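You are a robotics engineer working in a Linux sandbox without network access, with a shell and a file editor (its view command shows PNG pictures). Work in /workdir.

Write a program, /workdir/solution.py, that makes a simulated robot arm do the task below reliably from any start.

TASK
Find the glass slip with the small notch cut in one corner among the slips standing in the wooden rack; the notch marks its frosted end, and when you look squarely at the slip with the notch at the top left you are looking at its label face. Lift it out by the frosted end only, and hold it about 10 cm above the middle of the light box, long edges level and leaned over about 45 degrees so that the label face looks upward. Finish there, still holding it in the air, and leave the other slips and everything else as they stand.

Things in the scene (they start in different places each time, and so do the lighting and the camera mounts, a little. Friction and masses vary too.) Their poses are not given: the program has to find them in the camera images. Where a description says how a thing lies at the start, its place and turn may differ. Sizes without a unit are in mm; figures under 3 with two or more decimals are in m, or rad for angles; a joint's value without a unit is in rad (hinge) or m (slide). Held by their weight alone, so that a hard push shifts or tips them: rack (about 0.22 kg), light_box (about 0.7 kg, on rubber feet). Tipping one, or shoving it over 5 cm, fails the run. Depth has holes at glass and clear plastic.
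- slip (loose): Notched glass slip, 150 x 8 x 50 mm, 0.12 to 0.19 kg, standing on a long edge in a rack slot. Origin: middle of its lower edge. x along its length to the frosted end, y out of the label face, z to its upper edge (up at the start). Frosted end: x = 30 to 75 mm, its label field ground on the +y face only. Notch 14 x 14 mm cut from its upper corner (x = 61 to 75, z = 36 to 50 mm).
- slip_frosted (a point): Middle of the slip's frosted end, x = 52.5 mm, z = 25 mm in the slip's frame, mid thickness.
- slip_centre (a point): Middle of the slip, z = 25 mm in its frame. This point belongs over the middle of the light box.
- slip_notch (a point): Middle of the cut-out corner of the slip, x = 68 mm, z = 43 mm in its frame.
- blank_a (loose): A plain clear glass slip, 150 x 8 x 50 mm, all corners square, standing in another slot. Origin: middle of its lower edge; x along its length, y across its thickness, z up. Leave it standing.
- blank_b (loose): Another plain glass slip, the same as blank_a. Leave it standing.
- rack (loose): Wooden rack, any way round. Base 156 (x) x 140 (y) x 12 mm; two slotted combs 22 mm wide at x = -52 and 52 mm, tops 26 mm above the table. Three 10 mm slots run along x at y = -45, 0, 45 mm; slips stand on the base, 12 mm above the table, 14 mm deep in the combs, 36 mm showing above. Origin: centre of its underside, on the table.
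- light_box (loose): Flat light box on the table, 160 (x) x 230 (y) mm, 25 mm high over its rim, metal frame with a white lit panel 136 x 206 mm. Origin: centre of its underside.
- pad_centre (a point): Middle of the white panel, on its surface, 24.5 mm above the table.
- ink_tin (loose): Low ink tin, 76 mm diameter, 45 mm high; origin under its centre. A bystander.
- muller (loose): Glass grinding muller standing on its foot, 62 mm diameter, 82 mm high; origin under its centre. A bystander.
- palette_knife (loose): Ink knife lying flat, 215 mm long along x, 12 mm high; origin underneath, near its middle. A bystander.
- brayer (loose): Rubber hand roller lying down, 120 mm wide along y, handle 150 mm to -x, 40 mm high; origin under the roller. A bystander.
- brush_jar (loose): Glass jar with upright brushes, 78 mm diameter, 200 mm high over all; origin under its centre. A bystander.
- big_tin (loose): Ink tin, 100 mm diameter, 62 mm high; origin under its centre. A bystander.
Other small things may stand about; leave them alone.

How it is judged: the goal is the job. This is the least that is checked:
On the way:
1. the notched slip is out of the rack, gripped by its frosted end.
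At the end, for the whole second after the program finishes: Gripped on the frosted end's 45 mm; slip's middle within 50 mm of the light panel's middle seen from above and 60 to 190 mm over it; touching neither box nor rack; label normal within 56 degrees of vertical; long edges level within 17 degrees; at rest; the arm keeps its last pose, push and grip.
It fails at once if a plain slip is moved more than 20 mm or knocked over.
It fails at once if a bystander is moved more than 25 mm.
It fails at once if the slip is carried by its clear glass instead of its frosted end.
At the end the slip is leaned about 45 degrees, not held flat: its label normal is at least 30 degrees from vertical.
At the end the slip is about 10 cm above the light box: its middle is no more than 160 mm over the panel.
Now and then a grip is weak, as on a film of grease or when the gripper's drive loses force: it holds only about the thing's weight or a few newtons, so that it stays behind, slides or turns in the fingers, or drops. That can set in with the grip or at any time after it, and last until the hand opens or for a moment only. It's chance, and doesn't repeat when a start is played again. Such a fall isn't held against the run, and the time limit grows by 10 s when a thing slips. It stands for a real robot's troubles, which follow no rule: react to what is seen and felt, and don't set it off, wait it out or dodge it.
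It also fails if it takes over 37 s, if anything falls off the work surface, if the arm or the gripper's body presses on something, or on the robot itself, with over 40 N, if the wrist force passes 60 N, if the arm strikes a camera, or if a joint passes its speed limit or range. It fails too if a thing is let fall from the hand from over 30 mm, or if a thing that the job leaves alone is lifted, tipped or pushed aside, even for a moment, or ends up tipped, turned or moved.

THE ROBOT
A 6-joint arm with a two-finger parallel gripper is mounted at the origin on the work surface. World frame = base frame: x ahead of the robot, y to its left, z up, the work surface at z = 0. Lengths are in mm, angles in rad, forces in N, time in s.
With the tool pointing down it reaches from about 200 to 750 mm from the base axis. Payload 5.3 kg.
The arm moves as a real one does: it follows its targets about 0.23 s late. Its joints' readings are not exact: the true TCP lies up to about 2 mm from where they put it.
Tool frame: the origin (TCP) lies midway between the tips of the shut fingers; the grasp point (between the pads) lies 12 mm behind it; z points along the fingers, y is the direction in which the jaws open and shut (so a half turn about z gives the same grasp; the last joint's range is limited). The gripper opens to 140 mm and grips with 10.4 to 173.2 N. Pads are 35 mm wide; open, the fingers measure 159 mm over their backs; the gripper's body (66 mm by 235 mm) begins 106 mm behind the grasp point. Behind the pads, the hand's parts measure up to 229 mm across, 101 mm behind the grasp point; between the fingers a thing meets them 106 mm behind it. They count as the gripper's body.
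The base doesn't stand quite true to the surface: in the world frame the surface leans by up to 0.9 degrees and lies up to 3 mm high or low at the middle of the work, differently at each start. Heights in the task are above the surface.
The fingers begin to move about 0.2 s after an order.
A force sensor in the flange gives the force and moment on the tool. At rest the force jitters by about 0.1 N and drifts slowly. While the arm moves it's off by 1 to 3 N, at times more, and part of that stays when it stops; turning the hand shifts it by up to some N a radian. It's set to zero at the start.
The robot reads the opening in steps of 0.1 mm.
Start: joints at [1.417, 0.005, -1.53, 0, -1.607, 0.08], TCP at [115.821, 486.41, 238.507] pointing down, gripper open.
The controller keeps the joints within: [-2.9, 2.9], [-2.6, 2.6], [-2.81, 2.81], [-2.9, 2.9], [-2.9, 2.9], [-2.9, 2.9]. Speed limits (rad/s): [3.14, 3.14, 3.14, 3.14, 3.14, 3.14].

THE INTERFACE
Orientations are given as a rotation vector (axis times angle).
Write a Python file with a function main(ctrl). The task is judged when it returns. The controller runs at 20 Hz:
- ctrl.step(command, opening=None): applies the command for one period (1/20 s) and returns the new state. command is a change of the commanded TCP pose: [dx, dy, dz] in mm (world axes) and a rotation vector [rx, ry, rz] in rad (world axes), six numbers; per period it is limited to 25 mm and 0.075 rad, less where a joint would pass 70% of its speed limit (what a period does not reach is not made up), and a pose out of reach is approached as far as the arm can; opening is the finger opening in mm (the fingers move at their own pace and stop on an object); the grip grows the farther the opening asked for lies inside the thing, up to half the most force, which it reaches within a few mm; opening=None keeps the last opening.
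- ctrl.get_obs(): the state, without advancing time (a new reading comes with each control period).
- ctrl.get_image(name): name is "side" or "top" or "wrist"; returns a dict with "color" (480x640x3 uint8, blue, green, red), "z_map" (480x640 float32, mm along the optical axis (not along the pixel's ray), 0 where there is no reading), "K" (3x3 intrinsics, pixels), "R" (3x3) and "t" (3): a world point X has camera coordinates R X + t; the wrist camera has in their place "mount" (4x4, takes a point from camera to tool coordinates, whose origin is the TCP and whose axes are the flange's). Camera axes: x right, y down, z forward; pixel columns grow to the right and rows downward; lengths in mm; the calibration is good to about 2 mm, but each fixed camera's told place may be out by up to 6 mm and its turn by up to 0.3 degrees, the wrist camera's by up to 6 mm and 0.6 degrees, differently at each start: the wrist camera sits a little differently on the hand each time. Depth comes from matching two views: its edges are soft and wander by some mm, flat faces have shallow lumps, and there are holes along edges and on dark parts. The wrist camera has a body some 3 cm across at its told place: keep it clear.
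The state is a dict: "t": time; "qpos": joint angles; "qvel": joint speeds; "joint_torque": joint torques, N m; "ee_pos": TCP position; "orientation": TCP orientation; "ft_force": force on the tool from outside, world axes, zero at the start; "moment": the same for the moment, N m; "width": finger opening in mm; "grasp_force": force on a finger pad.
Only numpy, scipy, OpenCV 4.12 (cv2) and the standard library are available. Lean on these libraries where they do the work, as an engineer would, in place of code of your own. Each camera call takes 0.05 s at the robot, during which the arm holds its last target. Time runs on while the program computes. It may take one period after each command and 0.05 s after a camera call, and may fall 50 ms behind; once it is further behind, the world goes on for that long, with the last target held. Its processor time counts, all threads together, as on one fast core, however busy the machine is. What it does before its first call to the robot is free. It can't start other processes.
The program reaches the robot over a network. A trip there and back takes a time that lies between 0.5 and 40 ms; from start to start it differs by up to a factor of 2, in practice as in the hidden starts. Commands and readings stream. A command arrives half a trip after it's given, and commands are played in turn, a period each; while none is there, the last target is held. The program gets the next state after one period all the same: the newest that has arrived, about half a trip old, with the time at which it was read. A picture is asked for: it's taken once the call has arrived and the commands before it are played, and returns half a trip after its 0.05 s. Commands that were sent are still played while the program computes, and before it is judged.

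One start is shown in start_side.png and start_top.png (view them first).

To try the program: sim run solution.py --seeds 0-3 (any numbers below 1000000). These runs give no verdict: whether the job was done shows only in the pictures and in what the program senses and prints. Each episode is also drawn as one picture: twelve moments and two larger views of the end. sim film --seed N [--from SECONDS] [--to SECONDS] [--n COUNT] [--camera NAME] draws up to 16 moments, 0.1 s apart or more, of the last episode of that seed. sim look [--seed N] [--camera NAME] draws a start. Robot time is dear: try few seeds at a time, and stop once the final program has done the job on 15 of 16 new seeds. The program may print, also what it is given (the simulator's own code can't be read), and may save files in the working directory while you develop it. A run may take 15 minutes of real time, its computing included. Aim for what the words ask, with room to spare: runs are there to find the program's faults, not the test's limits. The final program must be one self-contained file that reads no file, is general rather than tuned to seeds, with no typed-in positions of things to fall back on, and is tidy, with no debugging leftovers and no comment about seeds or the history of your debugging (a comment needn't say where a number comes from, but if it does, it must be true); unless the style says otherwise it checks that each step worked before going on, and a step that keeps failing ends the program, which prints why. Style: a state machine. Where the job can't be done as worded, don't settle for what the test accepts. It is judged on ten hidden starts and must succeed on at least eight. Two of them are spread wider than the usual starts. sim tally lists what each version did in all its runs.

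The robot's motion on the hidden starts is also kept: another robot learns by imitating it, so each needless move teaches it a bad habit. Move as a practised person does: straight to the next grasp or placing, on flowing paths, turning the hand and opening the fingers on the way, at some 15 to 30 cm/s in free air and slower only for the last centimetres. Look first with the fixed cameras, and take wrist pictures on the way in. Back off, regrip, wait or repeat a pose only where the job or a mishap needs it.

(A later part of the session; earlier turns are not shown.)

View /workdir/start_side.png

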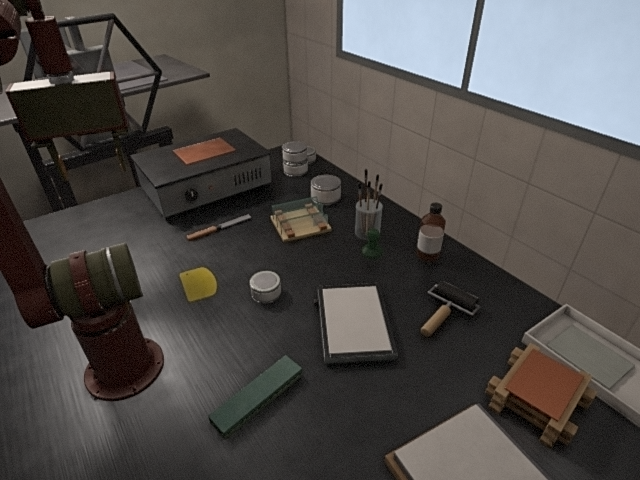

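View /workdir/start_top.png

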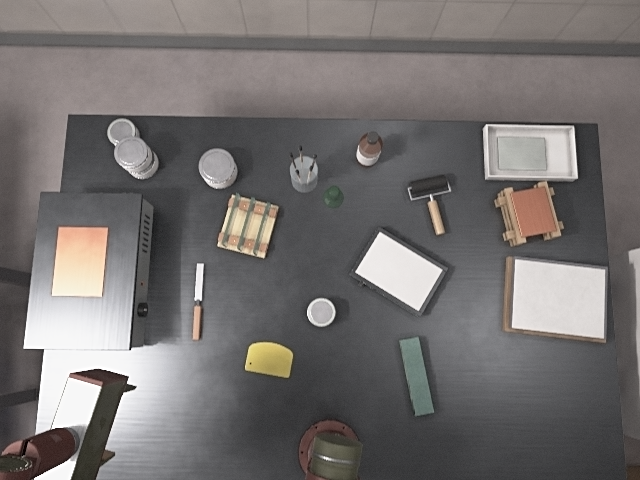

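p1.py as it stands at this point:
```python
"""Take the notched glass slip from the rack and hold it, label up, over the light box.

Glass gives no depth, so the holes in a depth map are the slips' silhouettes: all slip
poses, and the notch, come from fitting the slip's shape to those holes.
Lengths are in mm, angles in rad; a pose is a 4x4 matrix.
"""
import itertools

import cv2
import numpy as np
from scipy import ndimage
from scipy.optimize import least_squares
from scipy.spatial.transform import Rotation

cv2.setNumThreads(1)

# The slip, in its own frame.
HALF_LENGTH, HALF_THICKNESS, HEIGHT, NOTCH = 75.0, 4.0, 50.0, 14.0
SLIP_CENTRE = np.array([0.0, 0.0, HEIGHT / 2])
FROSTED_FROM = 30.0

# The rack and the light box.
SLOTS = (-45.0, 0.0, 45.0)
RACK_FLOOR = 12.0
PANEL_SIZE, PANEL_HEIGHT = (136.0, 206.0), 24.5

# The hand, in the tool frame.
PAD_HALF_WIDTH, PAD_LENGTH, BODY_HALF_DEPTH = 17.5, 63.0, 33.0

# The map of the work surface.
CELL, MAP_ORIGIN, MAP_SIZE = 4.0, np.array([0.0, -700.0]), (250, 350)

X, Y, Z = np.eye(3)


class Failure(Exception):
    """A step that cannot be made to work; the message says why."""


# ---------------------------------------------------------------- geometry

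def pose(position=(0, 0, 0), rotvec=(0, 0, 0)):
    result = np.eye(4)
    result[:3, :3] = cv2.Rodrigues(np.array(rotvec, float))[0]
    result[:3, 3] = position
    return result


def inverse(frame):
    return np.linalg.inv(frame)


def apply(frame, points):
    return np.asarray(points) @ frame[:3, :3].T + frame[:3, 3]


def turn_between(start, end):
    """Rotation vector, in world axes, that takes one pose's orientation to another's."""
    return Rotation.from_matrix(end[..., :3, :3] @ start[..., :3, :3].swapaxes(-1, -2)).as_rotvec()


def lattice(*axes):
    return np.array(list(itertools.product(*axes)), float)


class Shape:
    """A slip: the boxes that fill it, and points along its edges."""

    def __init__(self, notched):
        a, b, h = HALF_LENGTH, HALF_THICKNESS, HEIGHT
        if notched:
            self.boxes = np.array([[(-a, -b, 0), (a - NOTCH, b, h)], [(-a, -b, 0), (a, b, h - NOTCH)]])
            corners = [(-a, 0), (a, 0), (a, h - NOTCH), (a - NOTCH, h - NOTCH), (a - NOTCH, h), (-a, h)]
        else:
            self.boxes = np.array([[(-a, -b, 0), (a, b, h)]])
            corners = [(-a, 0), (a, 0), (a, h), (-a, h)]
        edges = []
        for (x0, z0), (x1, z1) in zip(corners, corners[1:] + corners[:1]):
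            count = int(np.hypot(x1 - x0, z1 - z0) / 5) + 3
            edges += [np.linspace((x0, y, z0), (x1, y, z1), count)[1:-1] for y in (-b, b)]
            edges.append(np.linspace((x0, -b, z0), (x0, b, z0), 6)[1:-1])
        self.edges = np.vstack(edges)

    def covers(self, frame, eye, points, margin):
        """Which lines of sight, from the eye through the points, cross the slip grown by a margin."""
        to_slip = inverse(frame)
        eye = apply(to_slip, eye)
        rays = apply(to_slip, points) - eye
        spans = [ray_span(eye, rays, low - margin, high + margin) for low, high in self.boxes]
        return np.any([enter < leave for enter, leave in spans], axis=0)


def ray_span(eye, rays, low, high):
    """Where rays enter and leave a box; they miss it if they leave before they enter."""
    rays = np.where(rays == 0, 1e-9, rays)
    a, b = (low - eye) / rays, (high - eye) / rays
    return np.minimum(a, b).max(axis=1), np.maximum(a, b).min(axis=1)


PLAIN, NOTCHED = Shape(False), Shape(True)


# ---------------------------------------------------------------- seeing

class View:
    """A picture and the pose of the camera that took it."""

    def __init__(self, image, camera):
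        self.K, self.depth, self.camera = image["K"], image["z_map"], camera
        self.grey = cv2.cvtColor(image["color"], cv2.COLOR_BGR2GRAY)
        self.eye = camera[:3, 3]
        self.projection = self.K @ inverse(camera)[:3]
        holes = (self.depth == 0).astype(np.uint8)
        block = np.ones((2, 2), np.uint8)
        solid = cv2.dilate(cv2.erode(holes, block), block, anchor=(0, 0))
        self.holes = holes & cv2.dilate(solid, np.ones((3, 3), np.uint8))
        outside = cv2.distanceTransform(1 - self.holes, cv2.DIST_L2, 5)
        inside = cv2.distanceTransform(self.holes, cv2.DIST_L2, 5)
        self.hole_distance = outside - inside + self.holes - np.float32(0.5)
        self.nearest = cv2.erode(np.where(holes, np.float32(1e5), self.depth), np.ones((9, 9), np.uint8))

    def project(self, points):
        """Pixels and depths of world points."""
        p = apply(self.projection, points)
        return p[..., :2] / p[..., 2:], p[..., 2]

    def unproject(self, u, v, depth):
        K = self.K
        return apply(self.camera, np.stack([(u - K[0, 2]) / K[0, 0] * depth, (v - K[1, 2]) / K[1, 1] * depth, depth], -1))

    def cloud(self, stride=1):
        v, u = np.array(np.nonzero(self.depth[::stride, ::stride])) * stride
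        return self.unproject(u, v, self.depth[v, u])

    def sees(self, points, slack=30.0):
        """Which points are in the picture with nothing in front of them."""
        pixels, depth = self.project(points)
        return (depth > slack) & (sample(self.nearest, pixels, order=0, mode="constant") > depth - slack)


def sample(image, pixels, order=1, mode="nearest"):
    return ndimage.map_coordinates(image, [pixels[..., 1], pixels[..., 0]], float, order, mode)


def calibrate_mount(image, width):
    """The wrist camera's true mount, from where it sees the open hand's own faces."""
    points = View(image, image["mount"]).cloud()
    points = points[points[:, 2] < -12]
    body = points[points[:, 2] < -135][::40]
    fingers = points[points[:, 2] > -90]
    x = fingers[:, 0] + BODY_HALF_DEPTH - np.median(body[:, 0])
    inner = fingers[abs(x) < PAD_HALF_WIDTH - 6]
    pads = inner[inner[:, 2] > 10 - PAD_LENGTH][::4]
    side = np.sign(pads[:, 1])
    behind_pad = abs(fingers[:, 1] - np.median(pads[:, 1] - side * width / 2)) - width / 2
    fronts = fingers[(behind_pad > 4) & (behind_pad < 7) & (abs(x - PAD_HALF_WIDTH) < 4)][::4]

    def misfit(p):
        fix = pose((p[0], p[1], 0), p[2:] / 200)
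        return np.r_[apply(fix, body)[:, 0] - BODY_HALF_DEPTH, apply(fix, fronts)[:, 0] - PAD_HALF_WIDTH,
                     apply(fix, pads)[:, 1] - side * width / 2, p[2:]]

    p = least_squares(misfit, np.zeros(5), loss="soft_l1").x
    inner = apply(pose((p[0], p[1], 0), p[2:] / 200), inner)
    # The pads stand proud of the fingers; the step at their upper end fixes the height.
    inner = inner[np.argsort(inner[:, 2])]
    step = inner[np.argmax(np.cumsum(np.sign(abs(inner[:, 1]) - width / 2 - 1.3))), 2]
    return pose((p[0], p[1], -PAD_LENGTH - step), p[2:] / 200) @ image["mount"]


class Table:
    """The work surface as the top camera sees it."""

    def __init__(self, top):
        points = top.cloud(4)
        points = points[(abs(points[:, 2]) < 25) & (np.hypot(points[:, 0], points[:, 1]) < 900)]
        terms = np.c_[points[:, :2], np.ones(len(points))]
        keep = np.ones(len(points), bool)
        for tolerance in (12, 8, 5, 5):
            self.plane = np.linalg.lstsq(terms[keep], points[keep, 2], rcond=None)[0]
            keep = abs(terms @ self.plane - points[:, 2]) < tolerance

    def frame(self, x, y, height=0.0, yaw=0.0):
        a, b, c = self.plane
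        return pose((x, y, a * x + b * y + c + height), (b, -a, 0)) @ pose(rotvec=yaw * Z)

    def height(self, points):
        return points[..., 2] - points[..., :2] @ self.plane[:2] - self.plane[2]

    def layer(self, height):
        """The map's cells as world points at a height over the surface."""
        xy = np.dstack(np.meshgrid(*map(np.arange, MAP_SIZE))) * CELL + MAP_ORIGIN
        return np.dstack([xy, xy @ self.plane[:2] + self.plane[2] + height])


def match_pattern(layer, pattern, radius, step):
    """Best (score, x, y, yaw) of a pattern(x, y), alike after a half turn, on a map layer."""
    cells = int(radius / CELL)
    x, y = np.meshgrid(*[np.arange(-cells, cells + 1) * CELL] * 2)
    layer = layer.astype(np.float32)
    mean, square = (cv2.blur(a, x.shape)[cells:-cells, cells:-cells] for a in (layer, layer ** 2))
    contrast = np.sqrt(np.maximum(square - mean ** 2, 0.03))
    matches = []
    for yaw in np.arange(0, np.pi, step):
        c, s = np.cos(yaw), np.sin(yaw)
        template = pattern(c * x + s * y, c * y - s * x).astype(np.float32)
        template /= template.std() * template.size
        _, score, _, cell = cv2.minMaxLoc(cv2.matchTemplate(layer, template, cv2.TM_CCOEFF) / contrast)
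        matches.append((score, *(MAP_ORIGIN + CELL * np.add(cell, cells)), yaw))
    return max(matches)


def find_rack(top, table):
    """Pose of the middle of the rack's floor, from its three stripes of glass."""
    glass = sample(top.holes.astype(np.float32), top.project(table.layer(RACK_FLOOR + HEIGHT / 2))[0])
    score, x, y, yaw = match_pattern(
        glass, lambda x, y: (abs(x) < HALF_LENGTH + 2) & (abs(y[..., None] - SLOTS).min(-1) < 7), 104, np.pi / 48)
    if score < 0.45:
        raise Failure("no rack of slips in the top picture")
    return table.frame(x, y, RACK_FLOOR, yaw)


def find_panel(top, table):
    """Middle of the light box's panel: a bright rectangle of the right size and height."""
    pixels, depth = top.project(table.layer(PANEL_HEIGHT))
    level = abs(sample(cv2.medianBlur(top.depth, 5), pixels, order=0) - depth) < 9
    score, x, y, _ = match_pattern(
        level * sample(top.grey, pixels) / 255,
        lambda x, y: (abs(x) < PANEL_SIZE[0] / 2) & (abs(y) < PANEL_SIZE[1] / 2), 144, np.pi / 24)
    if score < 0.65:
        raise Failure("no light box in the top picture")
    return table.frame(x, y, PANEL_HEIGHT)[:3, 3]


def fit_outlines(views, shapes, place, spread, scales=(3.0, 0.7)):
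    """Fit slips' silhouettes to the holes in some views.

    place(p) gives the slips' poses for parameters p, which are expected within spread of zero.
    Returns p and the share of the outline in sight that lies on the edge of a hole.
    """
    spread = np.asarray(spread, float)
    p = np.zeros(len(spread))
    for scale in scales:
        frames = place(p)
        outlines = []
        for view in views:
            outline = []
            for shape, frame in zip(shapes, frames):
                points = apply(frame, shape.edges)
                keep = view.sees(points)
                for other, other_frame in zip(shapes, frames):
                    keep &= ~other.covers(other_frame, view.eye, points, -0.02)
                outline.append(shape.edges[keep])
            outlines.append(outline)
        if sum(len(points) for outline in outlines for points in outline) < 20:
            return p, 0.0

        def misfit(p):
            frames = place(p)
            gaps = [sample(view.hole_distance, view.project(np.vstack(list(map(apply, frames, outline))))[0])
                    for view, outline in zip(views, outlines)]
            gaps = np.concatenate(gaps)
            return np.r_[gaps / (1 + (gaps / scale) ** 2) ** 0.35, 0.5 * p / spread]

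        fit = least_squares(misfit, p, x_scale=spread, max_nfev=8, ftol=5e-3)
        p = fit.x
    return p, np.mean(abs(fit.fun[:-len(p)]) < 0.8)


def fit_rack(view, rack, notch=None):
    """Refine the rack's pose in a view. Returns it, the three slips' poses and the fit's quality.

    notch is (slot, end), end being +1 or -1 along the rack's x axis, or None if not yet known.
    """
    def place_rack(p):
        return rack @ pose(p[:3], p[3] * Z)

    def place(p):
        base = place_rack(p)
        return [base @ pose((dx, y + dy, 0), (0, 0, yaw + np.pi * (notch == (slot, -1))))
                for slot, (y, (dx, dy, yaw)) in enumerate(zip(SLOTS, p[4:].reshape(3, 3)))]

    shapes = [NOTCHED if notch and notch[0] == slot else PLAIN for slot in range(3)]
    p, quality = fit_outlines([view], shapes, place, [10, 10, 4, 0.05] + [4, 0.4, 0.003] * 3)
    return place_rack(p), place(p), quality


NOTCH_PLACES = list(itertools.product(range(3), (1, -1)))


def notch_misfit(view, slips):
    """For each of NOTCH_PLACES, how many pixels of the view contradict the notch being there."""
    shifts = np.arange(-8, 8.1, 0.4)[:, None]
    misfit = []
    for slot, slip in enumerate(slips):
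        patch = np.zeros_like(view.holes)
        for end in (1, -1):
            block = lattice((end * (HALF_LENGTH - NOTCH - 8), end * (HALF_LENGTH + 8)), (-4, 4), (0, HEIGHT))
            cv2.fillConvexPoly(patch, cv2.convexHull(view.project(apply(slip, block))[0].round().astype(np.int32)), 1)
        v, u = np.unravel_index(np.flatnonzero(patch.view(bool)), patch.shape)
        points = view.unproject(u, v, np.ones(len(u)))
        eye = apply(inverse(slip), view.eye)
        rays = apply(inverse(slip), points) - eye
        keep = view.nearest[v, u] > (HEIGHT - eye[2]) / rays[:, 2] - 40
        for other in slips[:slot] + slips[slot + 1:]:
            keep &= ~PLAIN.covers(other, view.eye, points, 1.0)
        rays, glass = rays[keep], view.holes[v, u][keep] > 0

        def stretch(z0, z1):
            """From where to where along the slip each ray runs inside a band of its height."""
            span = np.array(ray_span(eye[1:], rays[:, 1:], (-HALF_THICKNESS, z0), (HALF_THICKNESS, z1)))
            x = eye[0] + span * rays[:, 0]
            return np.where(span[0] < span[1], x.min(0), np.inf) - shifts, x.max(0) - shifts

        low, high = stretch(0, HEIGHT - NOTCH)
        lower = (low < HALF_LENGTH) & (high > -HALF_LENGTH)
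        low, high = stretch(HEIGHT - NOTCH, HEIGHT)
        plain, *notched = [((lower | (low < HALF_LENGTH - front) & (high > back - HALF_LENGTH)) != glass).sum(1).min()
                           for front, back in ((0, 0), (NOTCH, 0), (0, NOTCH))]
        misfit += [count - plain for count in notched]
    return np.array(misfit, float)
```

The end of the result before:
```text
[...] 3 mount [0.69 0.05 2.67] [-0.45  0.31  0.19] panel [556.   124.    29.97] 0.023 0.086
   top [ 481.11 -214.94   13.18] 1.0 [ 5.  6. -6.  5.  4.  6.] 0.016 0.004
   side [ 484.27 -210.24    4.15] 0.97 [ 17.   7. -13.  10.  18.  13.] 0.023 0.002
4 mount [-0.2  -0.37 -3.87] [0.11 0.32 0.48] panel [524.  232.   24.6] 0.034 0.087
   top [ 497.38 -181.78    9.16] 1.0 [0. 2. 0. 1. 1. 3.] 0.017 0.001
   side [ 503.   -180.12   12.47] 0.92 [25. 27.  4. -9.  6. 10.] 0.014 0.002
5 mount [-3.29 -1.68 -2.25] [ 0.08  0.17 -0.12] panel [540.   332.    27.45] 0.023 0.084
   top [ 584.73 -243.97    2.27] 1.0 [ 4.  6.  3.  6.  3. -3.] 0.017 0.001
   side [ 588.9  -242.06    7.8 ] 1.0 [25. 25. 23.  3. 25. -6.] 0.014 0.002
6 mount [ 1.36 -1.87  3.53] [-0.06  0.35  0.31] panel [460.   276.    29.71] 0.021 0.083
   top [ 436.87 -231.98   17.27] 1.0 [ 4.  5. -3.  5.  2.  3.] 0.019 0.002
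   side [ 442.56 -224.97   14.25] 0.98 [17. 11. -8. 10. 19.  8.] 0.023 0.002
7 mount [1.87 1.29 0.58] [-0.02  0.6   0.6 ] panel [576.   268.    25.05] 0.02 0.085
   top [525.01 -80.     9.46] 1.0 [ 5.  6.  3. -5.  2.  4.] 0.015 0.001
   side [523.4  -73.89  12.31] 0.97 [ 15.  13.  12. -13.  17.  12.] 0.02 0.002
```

```bash
cd /workdir; cat > t2.py <<'E'
from p1 import *
import pickle,time
np.set_printoptions(precision=2,suppress=True,linewidth=170)
def fv(im):
    T=np.eye(4);T[:3,:3]=im['R'];T[:3,3]=im['t'];return View(im,inverse(T))
out=[]
for s,notch,xy in((1,(1,1),(590,-279)),(2,(1,-1),(402,-266))):
    D=pickle.load(open(f'd/s{s}.pkl','rb'))
    M=calibrate_mount(D['wrist'],D['obs']['width'])
    top=fv(D['top']);tb=Table(top);rack=fit_rack(top,find_rack(top,tb))[0];rack[:2,3]=xy
    for im in pickle.load(open(f'd/probe_{(592,404)[s-1]}.pkl','rb'))[1][2:]:
        o=im['after'];v=View(im,pose(o['ee_pos'],o['orientation'])@M)
        r,sl,q=fit_rack(v,rack,notch);r,sl,q=fit_rack(v,r,notch)
        P=apply(inverse(r),v.cloud(2));k=(abs(P[:,0])<30)&(abs(P[:,1])<60)&(abs(P[:,2])<15)
        t=Table(v)
        print(r[:3,3],round(q,2),np.median(P[k,2]).round(1),np.ravel([(inverse(r)@x)[:2,3] for x in sl]),t.plane[:2]*1000,tb.plane[:2]*1000,t.height(r[:3,3]).round(1),o['ee_pos']-im['before']['ee_pos'])
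    c=im['color'].copy();c[v.holes>0]//=2;c=cv2.resize(c,None,fx=3,fy=3,interpolation=0)
    for i,f in enumerate(sl):
        for p in v.project(apply(f,(NOTCHED if i==1 else PLAIN).edges))[0]:cv2.circle(c,tuple((p*3+1).round().astype(int)),1,(0,0,255),-1)
    for p in v.project(apply(r,lattice((-78,78),(-70,70),(0,))))[0]:cv2.circle(c,tuple((p*3+1).round().astype(int)),2,(0,255,0),-1)
    out.append(c[120:1260,500:1480])
cv2.imwrite('m.png',np.hstack(out))
E
python3 t2.py
```

View /workdir/m.png

```text
[ 599.08 -285.62   13.62] 0.89 -1.2 [ -0.85 -45.05  -1.95   0.06   2.19  44.99] [-11.71  -0.04] [-13.99   4.08] 13.3 [ 5.75 -7.84 -0.52]
[ 594.63 -283.31    8.63] 0.93 -1.1 [ -0.61 -45.09  -1.76   0.03   2.33  45.06] [-11.81  -0.29] [-13.99   4.08] 13.1 [-1.63 -4.68 -6.01]
[ 593.29 -283.16    9.69] 0.95 -0.7 [ -0.37 -45.17  -1.89   0.07   2.23  45.1 ] [-10.33  -0.7 ] [-13.99   4.08] 12.7 [-2.95 -4.75 -4.68]
[ 594.07 -282.06    8.74] 0.97 -0.6 [ -0.58 -45.1   -1.77  -0.01   2.31  45.11] [-12.14  -0.04] [-13.99   4.08] 12.6 [-1.47 -3.73 -5.75]
[ 595.36 -278.89   13.76] 0.97 -0.7 [ -0.57 -45.05  -1.85   0.02   2.37  45.04] [-10.99  -0.31] [-13.99   4.08] 12.7 [-0.04 -0.02 -0.19]
[ 402.6  -272.29    9.08] 0.92 -0.0 [ -0.71 -44.91  -1.69  -0.08   2.36  44.99] [ 0.46 16.03] [ 6.06 10.38] 12.1 [ 2.52 -9.84 -0.56]
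[ 403.94 -266.6     5.67] 0.94 -0.2 [ -0.7  -44.91  -1.73  -0.12   2.42  45.03] [ 0.66 16.03] [ 6.06 10.38] 12.2 [ 4.5  -2.9  -4.86]
[ 403.8  -266.44    5.29] 0.96 0.5 [ -0.66 -45.02  -1.59  -0.02   2.25  45.04] [ 0.56 16.09] [ 6.06 10.38] 11.5 [ 4.52 -1.91 -4.91]
[ 402.89 -265.92    6.36] 0.98 -1.0 [ -0.85 -44.85  -1.68  -0.02   2.53  44.87] [ 0.04 16.21] [ 6.06 10.38] 13.0 [ 3.68 -0.76 -5.41]
[ 399.98 -265.63    9.53] 0.98 0.4 [ -0.83 -45.01  -1.83  -0.14   2.66  45.15] [ 0.38 15.76] [ 6.06 10.38] 11.6 [ 0.06 -0.02 -0.08]
```

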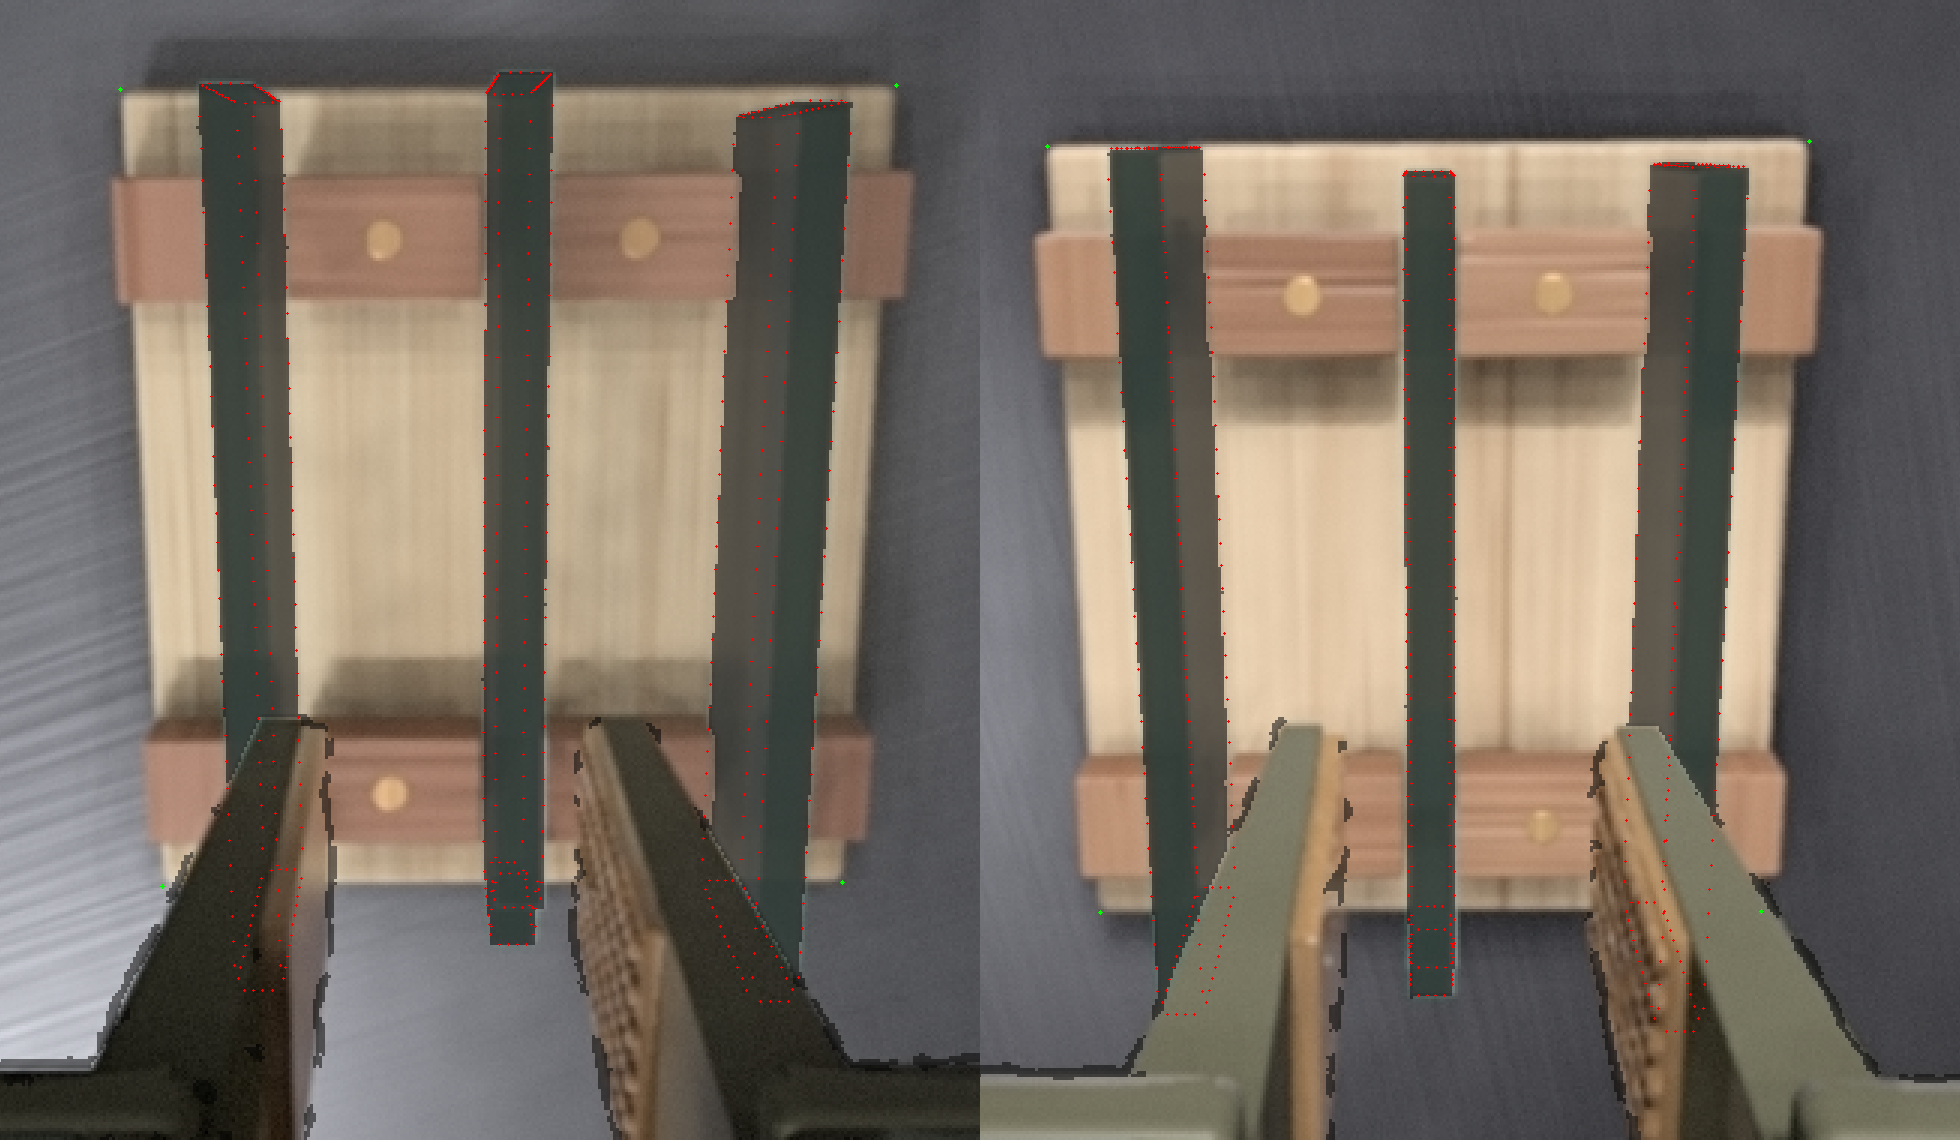

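```bash
cd /workdir; python3 - <<'E'
s=open('p1.py').read()
a=s.index("def fit_outlines");b=s.index("NOTCH_PLACES =")
s=s[:a]+'''def outline(view, shapes, frames):
    """For each slip, those of its edge points that bound the glass in the view."""
    result = []
    for shape, frame in zip(shapes, frames):
        points = apply(frame, shape.edges)
        keep = view.sees(points)
        for other, other_frame in zip(shapes, frames):
            keep &= ~other.covers(other_frame, view.eye, points, -0.02)
        result.append(shape.edges[keep])
    return result


def fit_outlines(views, shapes, place, spread, scales=(3.0, 0.7)):
    """Fit slips' silhouettes to the holes in some views.

    place(p) gives the slips' poses for parameters p, which are expected within spread of zero.
    Returns p and the share of the outline in sight that lies on the edge of a hole.
    """
    spread = np.asarray(spread, float)
    p = np.zeros(len(spread))
    for scale in scales:
        outlines = [outline(view, shapes, place(p)) for view in views]
        if sum(len(points) for parts in outlines for points in parts) < 20:
            return p, 0.0

        def misfit(p):
            frames = place(p)
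            gaps = np.concatenate([view.gap(np.vstack(list(map(apply, frames, parts))))
                                   for view, parts in zip(views, outlines)])
            return np.r_[gaps / (1 + (gaps / scale) ** 2) ** 0.35, 0.5 * p / spread]

        fit = least_squares(misfit, p, x_scale=spread, max_nfev=8, ftol=5e-3)
        p = fit.x
    return p, np.mean(abs(fit.fun[:-len(p)]) < 0.8)


def fit_rack(view, rack, notch=None):
    """Refine the rack's pose in a view. Returns it, the three slips' poses and the fit's quality.

    notch is (slot, end), end being +1 or -1 along the rack's x axis, or None if not yet known.
    """
    shapes = [NOTCHED if notch and notch[0] == slot else PLAIN for slot in range(3)]
    facing = [pose(rotvec=np.pi * (notch == (slot, -1)) * Z) for slot in range(3)]

    def place(p):
        base = rack @ pose(p[:3], p[3] * Z)
        return [base @ pose((dx, y + dy, 0), yaw * Z) @ turn
                for y, turn, (dx, dy, yaw) in zip(SLOTS, facing, p[4:].reshape(3, 3))]

    frames = place(np.zeros(13))
    points = np.vstack(list(map(apply, frames, outline(view, shapes, frames))))[::2]
    shifts = lattice(range(-24, 25, 4), range(-21, 22, 2), (0,))
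    cost = np.minimum(abs(view.gap(points + shifts[:, None] @ rack[:3, :3].T)), 6).sum(axis=1)
    rack = rack @ pose(shifts[np.argmin(cost + 0.1 * np.linalg.norm(shifts, axis=1))])
    play = [(4, 0.4, 0.004) if shape is NOTCHED else (4, 0.1, 0.002) for shape in shapes]
    p, quality = fit_outlines([view], shapes, place, np.r_[10, 10, 4, 0.05, np.ravel(play)])
    return rack @ pose(p[:3], p[3] * Z), list(np.matmul(place(p), facing)), quality


'''+s[b:]
s=s.replace('''    def sees(self''','''    def gap(self, points):
        """How many pixels outside the nearest hole points appear; negative inside one."""
        return sample(self.hole_distance, self.project(points)[0])

    def sees(self''')
open('p1.py','w').write(s)
E
cat > p2.py <<'E'

class Obstacles:
    """Heights of the things on the table, as the fixed cameras see them."""

    TALLEST, GLASS_HEIGHT, MARGIN = 230.0, 90.0, 20.0

    def __init__(self, table, top, side, rack):
        self.table = table
        heights = np.zeros(MAP_SIZE[::-1], np.float32)
        for view in (top, side):
            points = view.cloud()
            height, cells = table.height(points), self.cells(points).round().astype(int)
            keep = (height > 15) & (height < self.TALLEST) & np.all((cells >= 0) & (cells < MAP_SIZE), axis=1)
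            keep &= np.hypot(points[:, 0], points[:, 1]) > BASE_RADIUS
            np.maximum.at(heights, (cells[keep, 1], cells[keep, 0]), height[keep])
        layer = table.layer(self.GLASS_HEIGHT / 2)
        glass = top.gap(layer) < -3
        glass &= np.linalg.norm(layer - rack[:3, 3], axis=-1) > 110
        size = 2 * int(self.MARGIN / CELL) + 1
        self.heights = cv2.dilate(np.maximum(heights, glass * np.float32(self.GLASS_HEIGHT)),
                                  cv2.getStructuringElement(cv2.MORPH_ELLIPSE, (size, size)))

    @staticmethod
    def cells(points):
        return (points[..., :2] - MAP_ORIGIN) / CELL

    def clearance(self, poses, points):
        """For each pose, the least height of the points it carries over what stands near them."""
        world = points @ poses[..., :3, :3].swapaxes(-1, -2) + poses[..., None, :3, 3]
        return (self.table.height(world) - sample(self.heights, self.cells(world), order=0)).min(axis=-1)


# ---------------------------------------------------------------- moving

def forward_kinematics(joints):
    """Tool poses and Jacobians for rows of joint angles."""
    rotation, position = np.tile(np.eye(3), (len(joints), 1, 1)), np.zeros((len(joints), 3))
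    axes, origins = [], []
    for axis, link, angle in zip(JOINT_AXES, LINKS, joints.T):
        axes.append(rotation @ axis)
        origins.append(position)
        rotation = rotation @ Rotation.from_rotvec(np.outer(angle, axis)).as_matrix()
        position = position + rotation @ link
    tool = np.tile(np.eye(4), (len(joints), 1, 1))
    tool[:, :3, :3], tool[:, :3, 3] = rotation * (-1, -1, 1), position
    return tool, np.dstack([np.cross(axes, position - np.array(origins)), axes]).transpose(1, 2, 0)


def between(start, end, share):
    """The poses a share of the way from start to end."""
    result = np.array(start + share * (end - start))
    result[..., :3, :3] = Rotation.from_rotvec(share * turn_between(start, end)).as_matrix() @ start[..., :3, :3]
    return result


def rate_routes(routes, joints, obstacles, points):
    """Cost of each route (a list of tool poses) for an arm that starts at the given joints.

    The cost is the joints' travel plus a penalty for points of the hand that pass close over
    things after the first pose; it is infinite if the arm cannot follow the route.
    """
    routes = np.array(routes)
    joints = np.tile(joints, (len(routes), 1))
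    travel, feasible = np.zeros(joints.shape), np.ones(len(routes), bool)
    clearance = np.full(len(routes), np.inf)
    weights = np.repeat((1.0, 300.0), 3)
    for leg, share in itertools.product(range(routes.shape[1] - 1), np.linspace(0, 1, 9)[1:]):
        target = between(routes[:, leg], routes[:, leg + 1], share)
        previous = joints
        for _ in range(3):
            tool, jacobian = forward_kinematics(joints)
            error = np.c_[(target - tool)[:, :3, 3], turn_between(tool, target)] * weights
            jacobian = jacobian * weights[:, None]
            transposed = jacobian.swapaxes(1, 2)
            change = np.linalg.solve(transposed @ jacobian + 100 * np.eye(6), transposed @ error[..., None])
            joints = joints + np.clip(change[..., 0], -0.6, 0.6)
        travel += abs(joints - previous)
        feasible &= (np.linalg.norm(error, axis=1) < 5) & np.all(abs(joints) < JOINT_RANGES - 0.12, axis=1)
        feasible &= (joints[:, 2] < -0.3) & (joints[:, 4] < -0.25) & (joints[:, 4] > -2.15)
        clearance = np.minimum(clearance, obstacles.clearance(target, points))
    cost = travel @ (1, 1, 1, 0.7, 0.7, 0.7) + np.maximum(CLEARANCE - clearance, 0) / 3
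    return np.where(feasible, cost, np.inf)


class Stroke:
    """A straight move that speeds up smoothly, cruises and slows down smoothly."""

    def __init__(self, start, end, speed, begin):
        self.shift, self.turn = (end - start)[:3, 3], turn_between(start, end)
        self.span = max(np.linalg.norm(self.shift) / speed, np.linalg.norm(self.turn) / TURN_RATE, 0.15)
        self.ramp = min(self.span, RAMP)
        self.begin, self.end = begin, begin + self.span + self.ramp

    def share(self, clock):
        def ramped(t):
            u = np.clip(t, 0, self.ramp)
            return (u - self.ramp / np.pi * np.sin(np.pi * u / self.ramp)) / 2 + max(t - self.ramp, 0)

        return (ramped(clock - self.begin) - ramped(clock - self.begin - self.span)) / self.span


class Arm:
    """The robot. Strokes that overlap in time add up, so moves and corrections flow into each other."""

    def __init__(self, ctrl):
        self.ctrl = ctrl
        self.state = ctrl.get_obs()
        self.origin = self.command = self.goal = self.tool
        self.strokes, self.clock = [], 0.0
        self.opening = self.mount = None

    @property
    def tool(self):
        return pose(self.state["ee_pos"], self.state["orientation"])

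    @property
    def time_left(self):
        return max([stroke.end - self.clock for stroke in self.strokes], default=0.0)

    def distance_to(self, frame):
        return np.linalg.norm(frame[:3, 3] - self.state["ee_pos"])

    def move(self, goal, speed, overlap=np.inf):
        """Add a stroke to a new goal. It starts when the others have overlap seconds left."""
        self.strokes.append(Stroke(self.goal, goal, speed, self.clock + max(self.time_left - overlap, 0)))
        self.goal = goal

    def step(self, pace=1.0):
        self.clock += pace * PERIOD
        target = self.origin.copy()
        for stroke in self.strokes:
            share = stroke.share(self.clock)
            target[:3, :3] = pose(rotvec=share * stroke.turn)[:3, :3] @ target[:3, :3]
            target[:3, 3] += share * stroke.shift
        change = np.r_[(target - self.command)[:3, 3], turn_between(self.command, target)]
        self.state, self.command = self.ctrl.step(change, self.opening), target
        if self.time_left <= 0:
            self.origin, self.strokes = target, []

    def finish(self, time_left=0.0):
        while self.time_left > time_left:
            self.step()

    def settle(self):
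        """Finish the strokes and let the arm catch up."""
        self.finish()
        for _ in range(20):
            if max(abs(self.state["qvel"])) < 0.015:
                break
            self.step()

    def brake(self):
        """Slow to a stop along the path and drop the rest of it."""
        for pace in (0.75, 0.5, 0.25):
            if self.strokes:
                self.step(pace)
        self.origin = self.goal = self.command
        self.strokes = []

    def look(self, name):
        before = self.ctrl.get_obs()
        image = self.ctrl.get_image(name)
        self.state = self.ctrl.get_obs()
        if name != "wrist":
            return View(image, inverse(np.vstack([np.c_[image["R"], image["t"]], (0, 0, 0, 1)])))
        if self.mount is None:
            self.mount = calibrate_mount(image, self.state["width"])
        # The picture is one period old when it arrives.
        share = PERIOD / max(self.state["t"] - before["t"], PERIOD)
        return View(image, between(self.tool, pose(before["ee_pos"], before["orientation"]), share) @ self.mount)

E
python3 - <<'E'
s=open('/workdir/p1.py').read()
s=s.replace('''X, Y, Z = np.eye(3)

''','').replace('''# The slip, in''','''X, Y, Z = np.eye(3)

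# The slip, in''').replace('''# The map of the work''','''# The arm: each joint's axis, the link after it, and its range.
JOINT_AXES = np.array([Z, Y, -Y, Z, -Y, Z])
LINKS = np.array([(0, 0, 252.1), (0, 0, 397.5), (0, 14.8, 496.6), (0, -54.8, 0), (0, 0, 428.9), (0, 0, 0)])
JOINT_RANGES = np.array([2.9, 2.6, 2.81, 2.9, 2.9, 2.9])
BASE_RADIUS = 180.0
PERIOD = 0.05

# Motion: speeds in mm/s and rad/s, the time to reach them, the height kept over things.
FAST, MEDIUM, SLOW, TURN_RATE, RAMP = 290.0, 170.0, 60.0, 1.2, 0.5
CLEARANCE = 25.0

# The map of the work''').replace('''(250, 350)
''','''(250, 350)

''').replace("\n\n\n\n","\n\n\n")
open('/workdir/p1.py','w').write(s)
E
cat > p3.py <<'E'

# ---------------------------------------------------------------- the job

GRIP_POINT = np.array([52.0, 0.0, 20.0])    # where the fingertips go, in the slip's frame
SLOT_OPENING = 36.0                         # puts each finger midway between two slips
HOVER, LIFT, HOLD_HEIGHT, LEAN = 100.0, 100.0, 100.0, np.pi / 4
GOOD_FIT = 0.7                              # share of an outline that must match
NOTCH_MARGIN = 15.0                         # pixels by which the best place must beat the next

BODY_POINTS = np.vstack([lattice((-33, 0, 33), np.linspace(-118, 118, 9), (-113, -160, -210)),
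                         lattice((75, 105), (-22, 8), (-193,))])
FINGER_POINTS = lattice((-18, 18), (-28, 28), (0, -50))
SLIP_POINTS = lattice(np.linspace(-HALF_LENGTH, HALF_LENGTH, 6), (0,), (0, HEIGHT))


def upright_grip(flip, pitch):
    """Tool pose, in the slip's frame, for a grip from above on the faces of the frosted end."""
    tips = GRIP_POINT + PAD_HALF_WIDTH * abs(np.sin(pitch)) * Z - 12 * np.sin(pitch) * X
    return pose(tips, pitch * Y) @ pose(rotvec=np.pi * (Y if flip else X))


def raised(frame, height, up=Z):
    return pose(height * up) @ frame


class Job:
    """The state machine: each state is a method that returns the next state, or None at the end."""

    def __init__(self, ctrl):
        self.arm = Arm(ctrl)
        self.misfit = np.zeros(len(NOTCH_PLACES))

    def run(self):
        state = self.survey
        while state:
            state = state()

    @property
    def notch(self):
        return NOTCH_PLACES[np.argmin(self.misfit)] if self.misfit.any() else None

    @property
    def notch_is_sure(self):
        best, second = np.sort(self.misfit)[:2]
        return best < 0 and second - best >= NOTCH_MARGIN

    def study_rack(self, view, weight):
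        """Update the rack, the notch's place and the slip's pose from a view, if it shows them well."""
        assumed = self.notch
        rack, slips, quality = fit_rack(view, self.rack, assumed)
        if quality < GOOD_FIT:
            return False
        self.misfit += weight * notch_misfit(view, slips)
        slot, end = NOTCH_PLACES[np.argmin(self.misfit)]
        self.rack, self.slip = rack, slips[slot] @ pose(rotvec=np.pi * (end < 0) * Z)
        return True

    def survey(self):
        top, side = self.arm.look("top"), self.arm.look("side")
        self.arm.look("wrist")
        self.table = Table(top)
        self.panel = find_panel(top, self.table)
        self.rack = find_rack(top, self.table)
        self.study_rack(side, 1.0)
        if not self.study_rack(top, 1.0):
            raise Failure("the slips in the top picture do not match the rack")
        self.obstacles = Obstacles(self.table, top, side, self.rack)
        return self.approach

    def approach(self):
        arm, notch, up = self.arm, self.notch, self.rack[:3, 2]
        options = list(itertools.product((False, True), (0, -0.25, 0.25)))
        grasps = [self.slip @ upright_grip(*option) for option in options]
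        cost = rate_routes([(arm.goal, raised(grasp, HOVER, up), grasp) for grasp in grasps],
                           arm.state["qpos"], self.obstacles, BODY_POINTS) + [3 * bool(pitch) for _, pitch in options]
        if np.isinf(cost.min()):
            raise Failure("the slip is out of reach")
        self.grip = upright_grip(*options[np.argmin(cost)])
        arm.move(raised(self.slip @ self.grip, HOVER, up), FAST)
        arm.opening = SLOT_OPENING
        arm.finish(0.45)
        for _ in range(3):
            seen = self.study_rack(arm.look("wrist"), 0.5)
            if seen and self.notch_is_sure and notch == self.notch:
                arm.move(raised(self.slip @ self.grip, HOVER, up), SLOW)
                return self.descend
            for _ in range(5):
                arm.step()
        raise Failure("notch unclear")

    def descend(self):
        arm = self.arm
        arm.move(self.slip @ self.grip, MEDIUM, overlap=0.4)
        arm.finish(0.35)
        if not self.study_rack(arm.look("wrist"), 0):
            raise Failure("lost sight")
        arm.move(self.slip @ self.grip, SLOW)
        arm.finish()
        return self.close

    def close(self):
        arm = self.arm
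        arm.opening = 0.0
        for _ in range(25):
            arm.step()
            if arm.state["grasp_force"] > 40:
                break
        return self.lift

    def lift(self):
        arm = self.arm
        top = raised(arm.goal, LIFT, self.rack[:3, 2])
        holds = [pose(self.panel + HOLD_HEIGHT * Z, yaw * Z) @ pose(rotvec=LEAN * X) @ pose(-SLIP_CENTRE) @ self.grip
                 for yaw in np.arange(24) * np.pi / 12]
        points = np.vstack([BODY_POINTS, apply(inverse(self.grip), SLIP_POINTS)])
        cost = rate_routes([(top, hold) for hold in holds], arm.state["qpos"], self.obstacles, points)
        self.cost = cost
        arm.move(top, MEDIUM)
        arm.move(holds[np.argmin(cost)], FAST, overlap=0.5)
        arm.finish(arm.time_left - 0.65)
        arm.look("wrist")
        arm.settle()


def main(ctrl):
    try:
        Job(ctrl).run()
    except Failure as failure:
        print("Stopped:", failure)
E
cat > devtail.py <<'E'

import pickle as _pk, time as _time
np.set_printoptions(precision=2,suppress=True,linewidth=170)
_main=main
HOOK=None
class _Rec:
    def __init__(s,c): s.c=c;s.L=[];s.I=[];s.st='';s.t0=0;s.job=None;s.n={}
    def get_obs(s): return s.c.get_obs()
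    def step(s,cmd,opening=None):
        if HOOK: opening=HOOK(s,opening)
        o=s.c.step(cmd,opening);s.L.append(dict(o,cmd=np.array(cmd),op=opening,st=s.st));return o
    def get_image(s,n):
        b=s.c.get_obs();im=s.c.get_image(n);s.I.append(dict(im,name=n,before=b,after=s.c.get_obs(),st=s.st));return im
def main(ctrl):
    r=_Rec(ctrl)
    import functools
    def wrap(name):
        f=getattr(Job,name)
        @functools.wraps(f)
        def g(self):
            r.st=name;r.job=self;r.t0=self.arm.state['t'];r.n[name]=r.n.get(name,0)+1;print('%s@%.1f'%(name,r.t0),end=' ');return f(self)
        setattr(Job,name,g)
    for n in 'survey approach inspect descend close lift carry verify recover reseat release search fetch assess put_back back_off turn_over'.split():
        if hasattr(Job,n):wrap(n)
    sr=Job.study_rack
    def study(self,v,w):
        ok=sr(self,v,w);print('\n  study',ok,self.misfit,self.slip[:3,3] if ok else '',end=' ');return ok
    Job.study_rack=study
    try:_main(r)
    finally:
        r.st='end';j=r.job;print('\nend %.1f q'%j.arm.state['t'],j.arm.state['qpos'],'w',j.arm.state['width'],'f',round(j.arm.state['grasp_force'],1))
        for n in('top','side','wrist'):r.get_image(n)
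        fn='/workdir/d/r%d.pkl'%int(abs(r.I[0]['t'][0])*1000);print(fn)
        _pk.dump((r.L,r.I,{k:v for k,v in list(vars(j).items())+[('mount',j.arm.mount)] if isinstance(v,(np.ndarray,list))}),open(fn,'wb'))
E
cat > mk.sh <<'E'
cat p1.py p2.py p3.py > solution.py; cat solution.py devtail.py > dev.py
E
sh mk.sh; sim run dev.py --seeds 0-3
```

```text
seed 0: ran (9.64 s, 0.26 s of it while the program computed)
  peaks (forces smoothed over 0.04 s; joint_speed as a share of its limit): {'wrist_N': 4.31, 'joint_speed': 0.24}
  printed:
    survey@0.0 
      study True [ 12.   6.  12.  -1. -15.   3.] [ 586.17 -254.66    7.82] 
      study True [ 23.  13.  19.   6. -22.  10.] [ 592.41 -251.87   11.13] approach@0.2 
      study True [  23.    13.   157.5    6.  -129.    10. ] [ 591.08 -250.31   13.25] descend@3.6 
      study True [  23.    13.   157.5    6.  -129.    10. ] [ 589.72 -251.     12.66] close@4.8 lift@5.2 
    end 8.2 q [-0.12  0.52 -1.32  0.72 -1.63 -0.46] w 7.638000000000001 f 86.6
    /workdir/d/r33826.pkl
seed 1: ran (9.77 s, 0.26 s of it while the program computed)
  peaks (forces smoothed over 0.04 s; joint_speed as a share of its limit): {'wrist_N': 3.79, 'joint_speed': 0.3}
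  printed:
    survey@0.0 
      study True [ 23.  26. -12.  27.  18.  26.] [ 597.25 -283.39    6.85] 
      study True [ 24.  33. -14.  33.  21.  35.] [ 590.32 -270.83    7.61] approach@0.2 
      study True [  89.5   33.  -134.    33.   175.5   35. ] [ 597.73 -278.31   13.05] descend@3.5 
      study True [  89.5   33.  -134.    33.   175.5   35. ] [ 596.95 -279.26   13.74] close@4.7 lift@5.1 
    end 8.3 q [ 0.89  0.39 -1.63 -0.47 -1.76  0.95] w 7.638000000000001 f 86.6
    /workdir/d/r57046.pkl
seed 2: ran (9.76 s, 0.29 s of it while the program computed)
  peaks (forces smoothed over 0.04 s; joint_speed as a share of its limit): {'wrist_N': 3.91, 'joint_speed': 0.34}
  printed:
    survey@0.0 
      study True [ 21.  16.  19. -15.  16.  10.] [ 406.28 -263.8     7.58] 
      study True [ 22.  23.  20. -21.  17.  14.] [ 405.42 -268.64   10.61] approach@0.2 
      study True [111.5  50.5  50.  -47.   46.5  60. ] [ 401.55 -270.3     9.6 ] descend@3.6 
      study True [111.5  50.5  50.  -47.   46.5  60. ] [ 399.81 -268.78    9.86] close@4.8 lift@5.2 
    end 8.3 q [-0.38 -0.04 -1.99  0.86 -1.02 -0.  ] w 7.638000000000001 f 86.6
    /workdir/d/r22402.pkl
seed 3: ran (9.1 s, 0.28 s of it while the program computed)
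  peaks (forces smoothed over 0.04 s; joint_speed as a share of its limit): {'wrist_N': 4.37, 'joint_speed': 0.26}
  printed:
    survey@0.0 
      study True [ 16.   7. -15.  11.  18.  13.] [ 481.39 -212.03    4.69] 
      study True [ 22.  13. -21.  16.  22.  17.] [ 480.16 -216.28    9.75] approach@0.2 
      study True [ 168.   13. -131.   16.   87.   17.] [ 481.84 -210.01    7.95] descend@3.4 
      study True [ 168.   13. -131.   16.   87.   17.] [ 481.14 -210.54    8.42] close@4.5 lift@4.9 
    end 7.6 q [-0.24  0.44 -1.43  0.76 -1.53 -0.38] w 7.638000000000001 f 86.6
    /workdir/d/r42517.pkl
seed 0 drawn, picture: /workdir/pics/film_14_0.png
seed 1 drawn, picture: /workdir/pics/film_14_1.png
seed 2 drawn, picture: /workdir/pics/film_14_2.png
seed 3 drawn, picture: /workdir/pics/film_14_3.png
4 run
```

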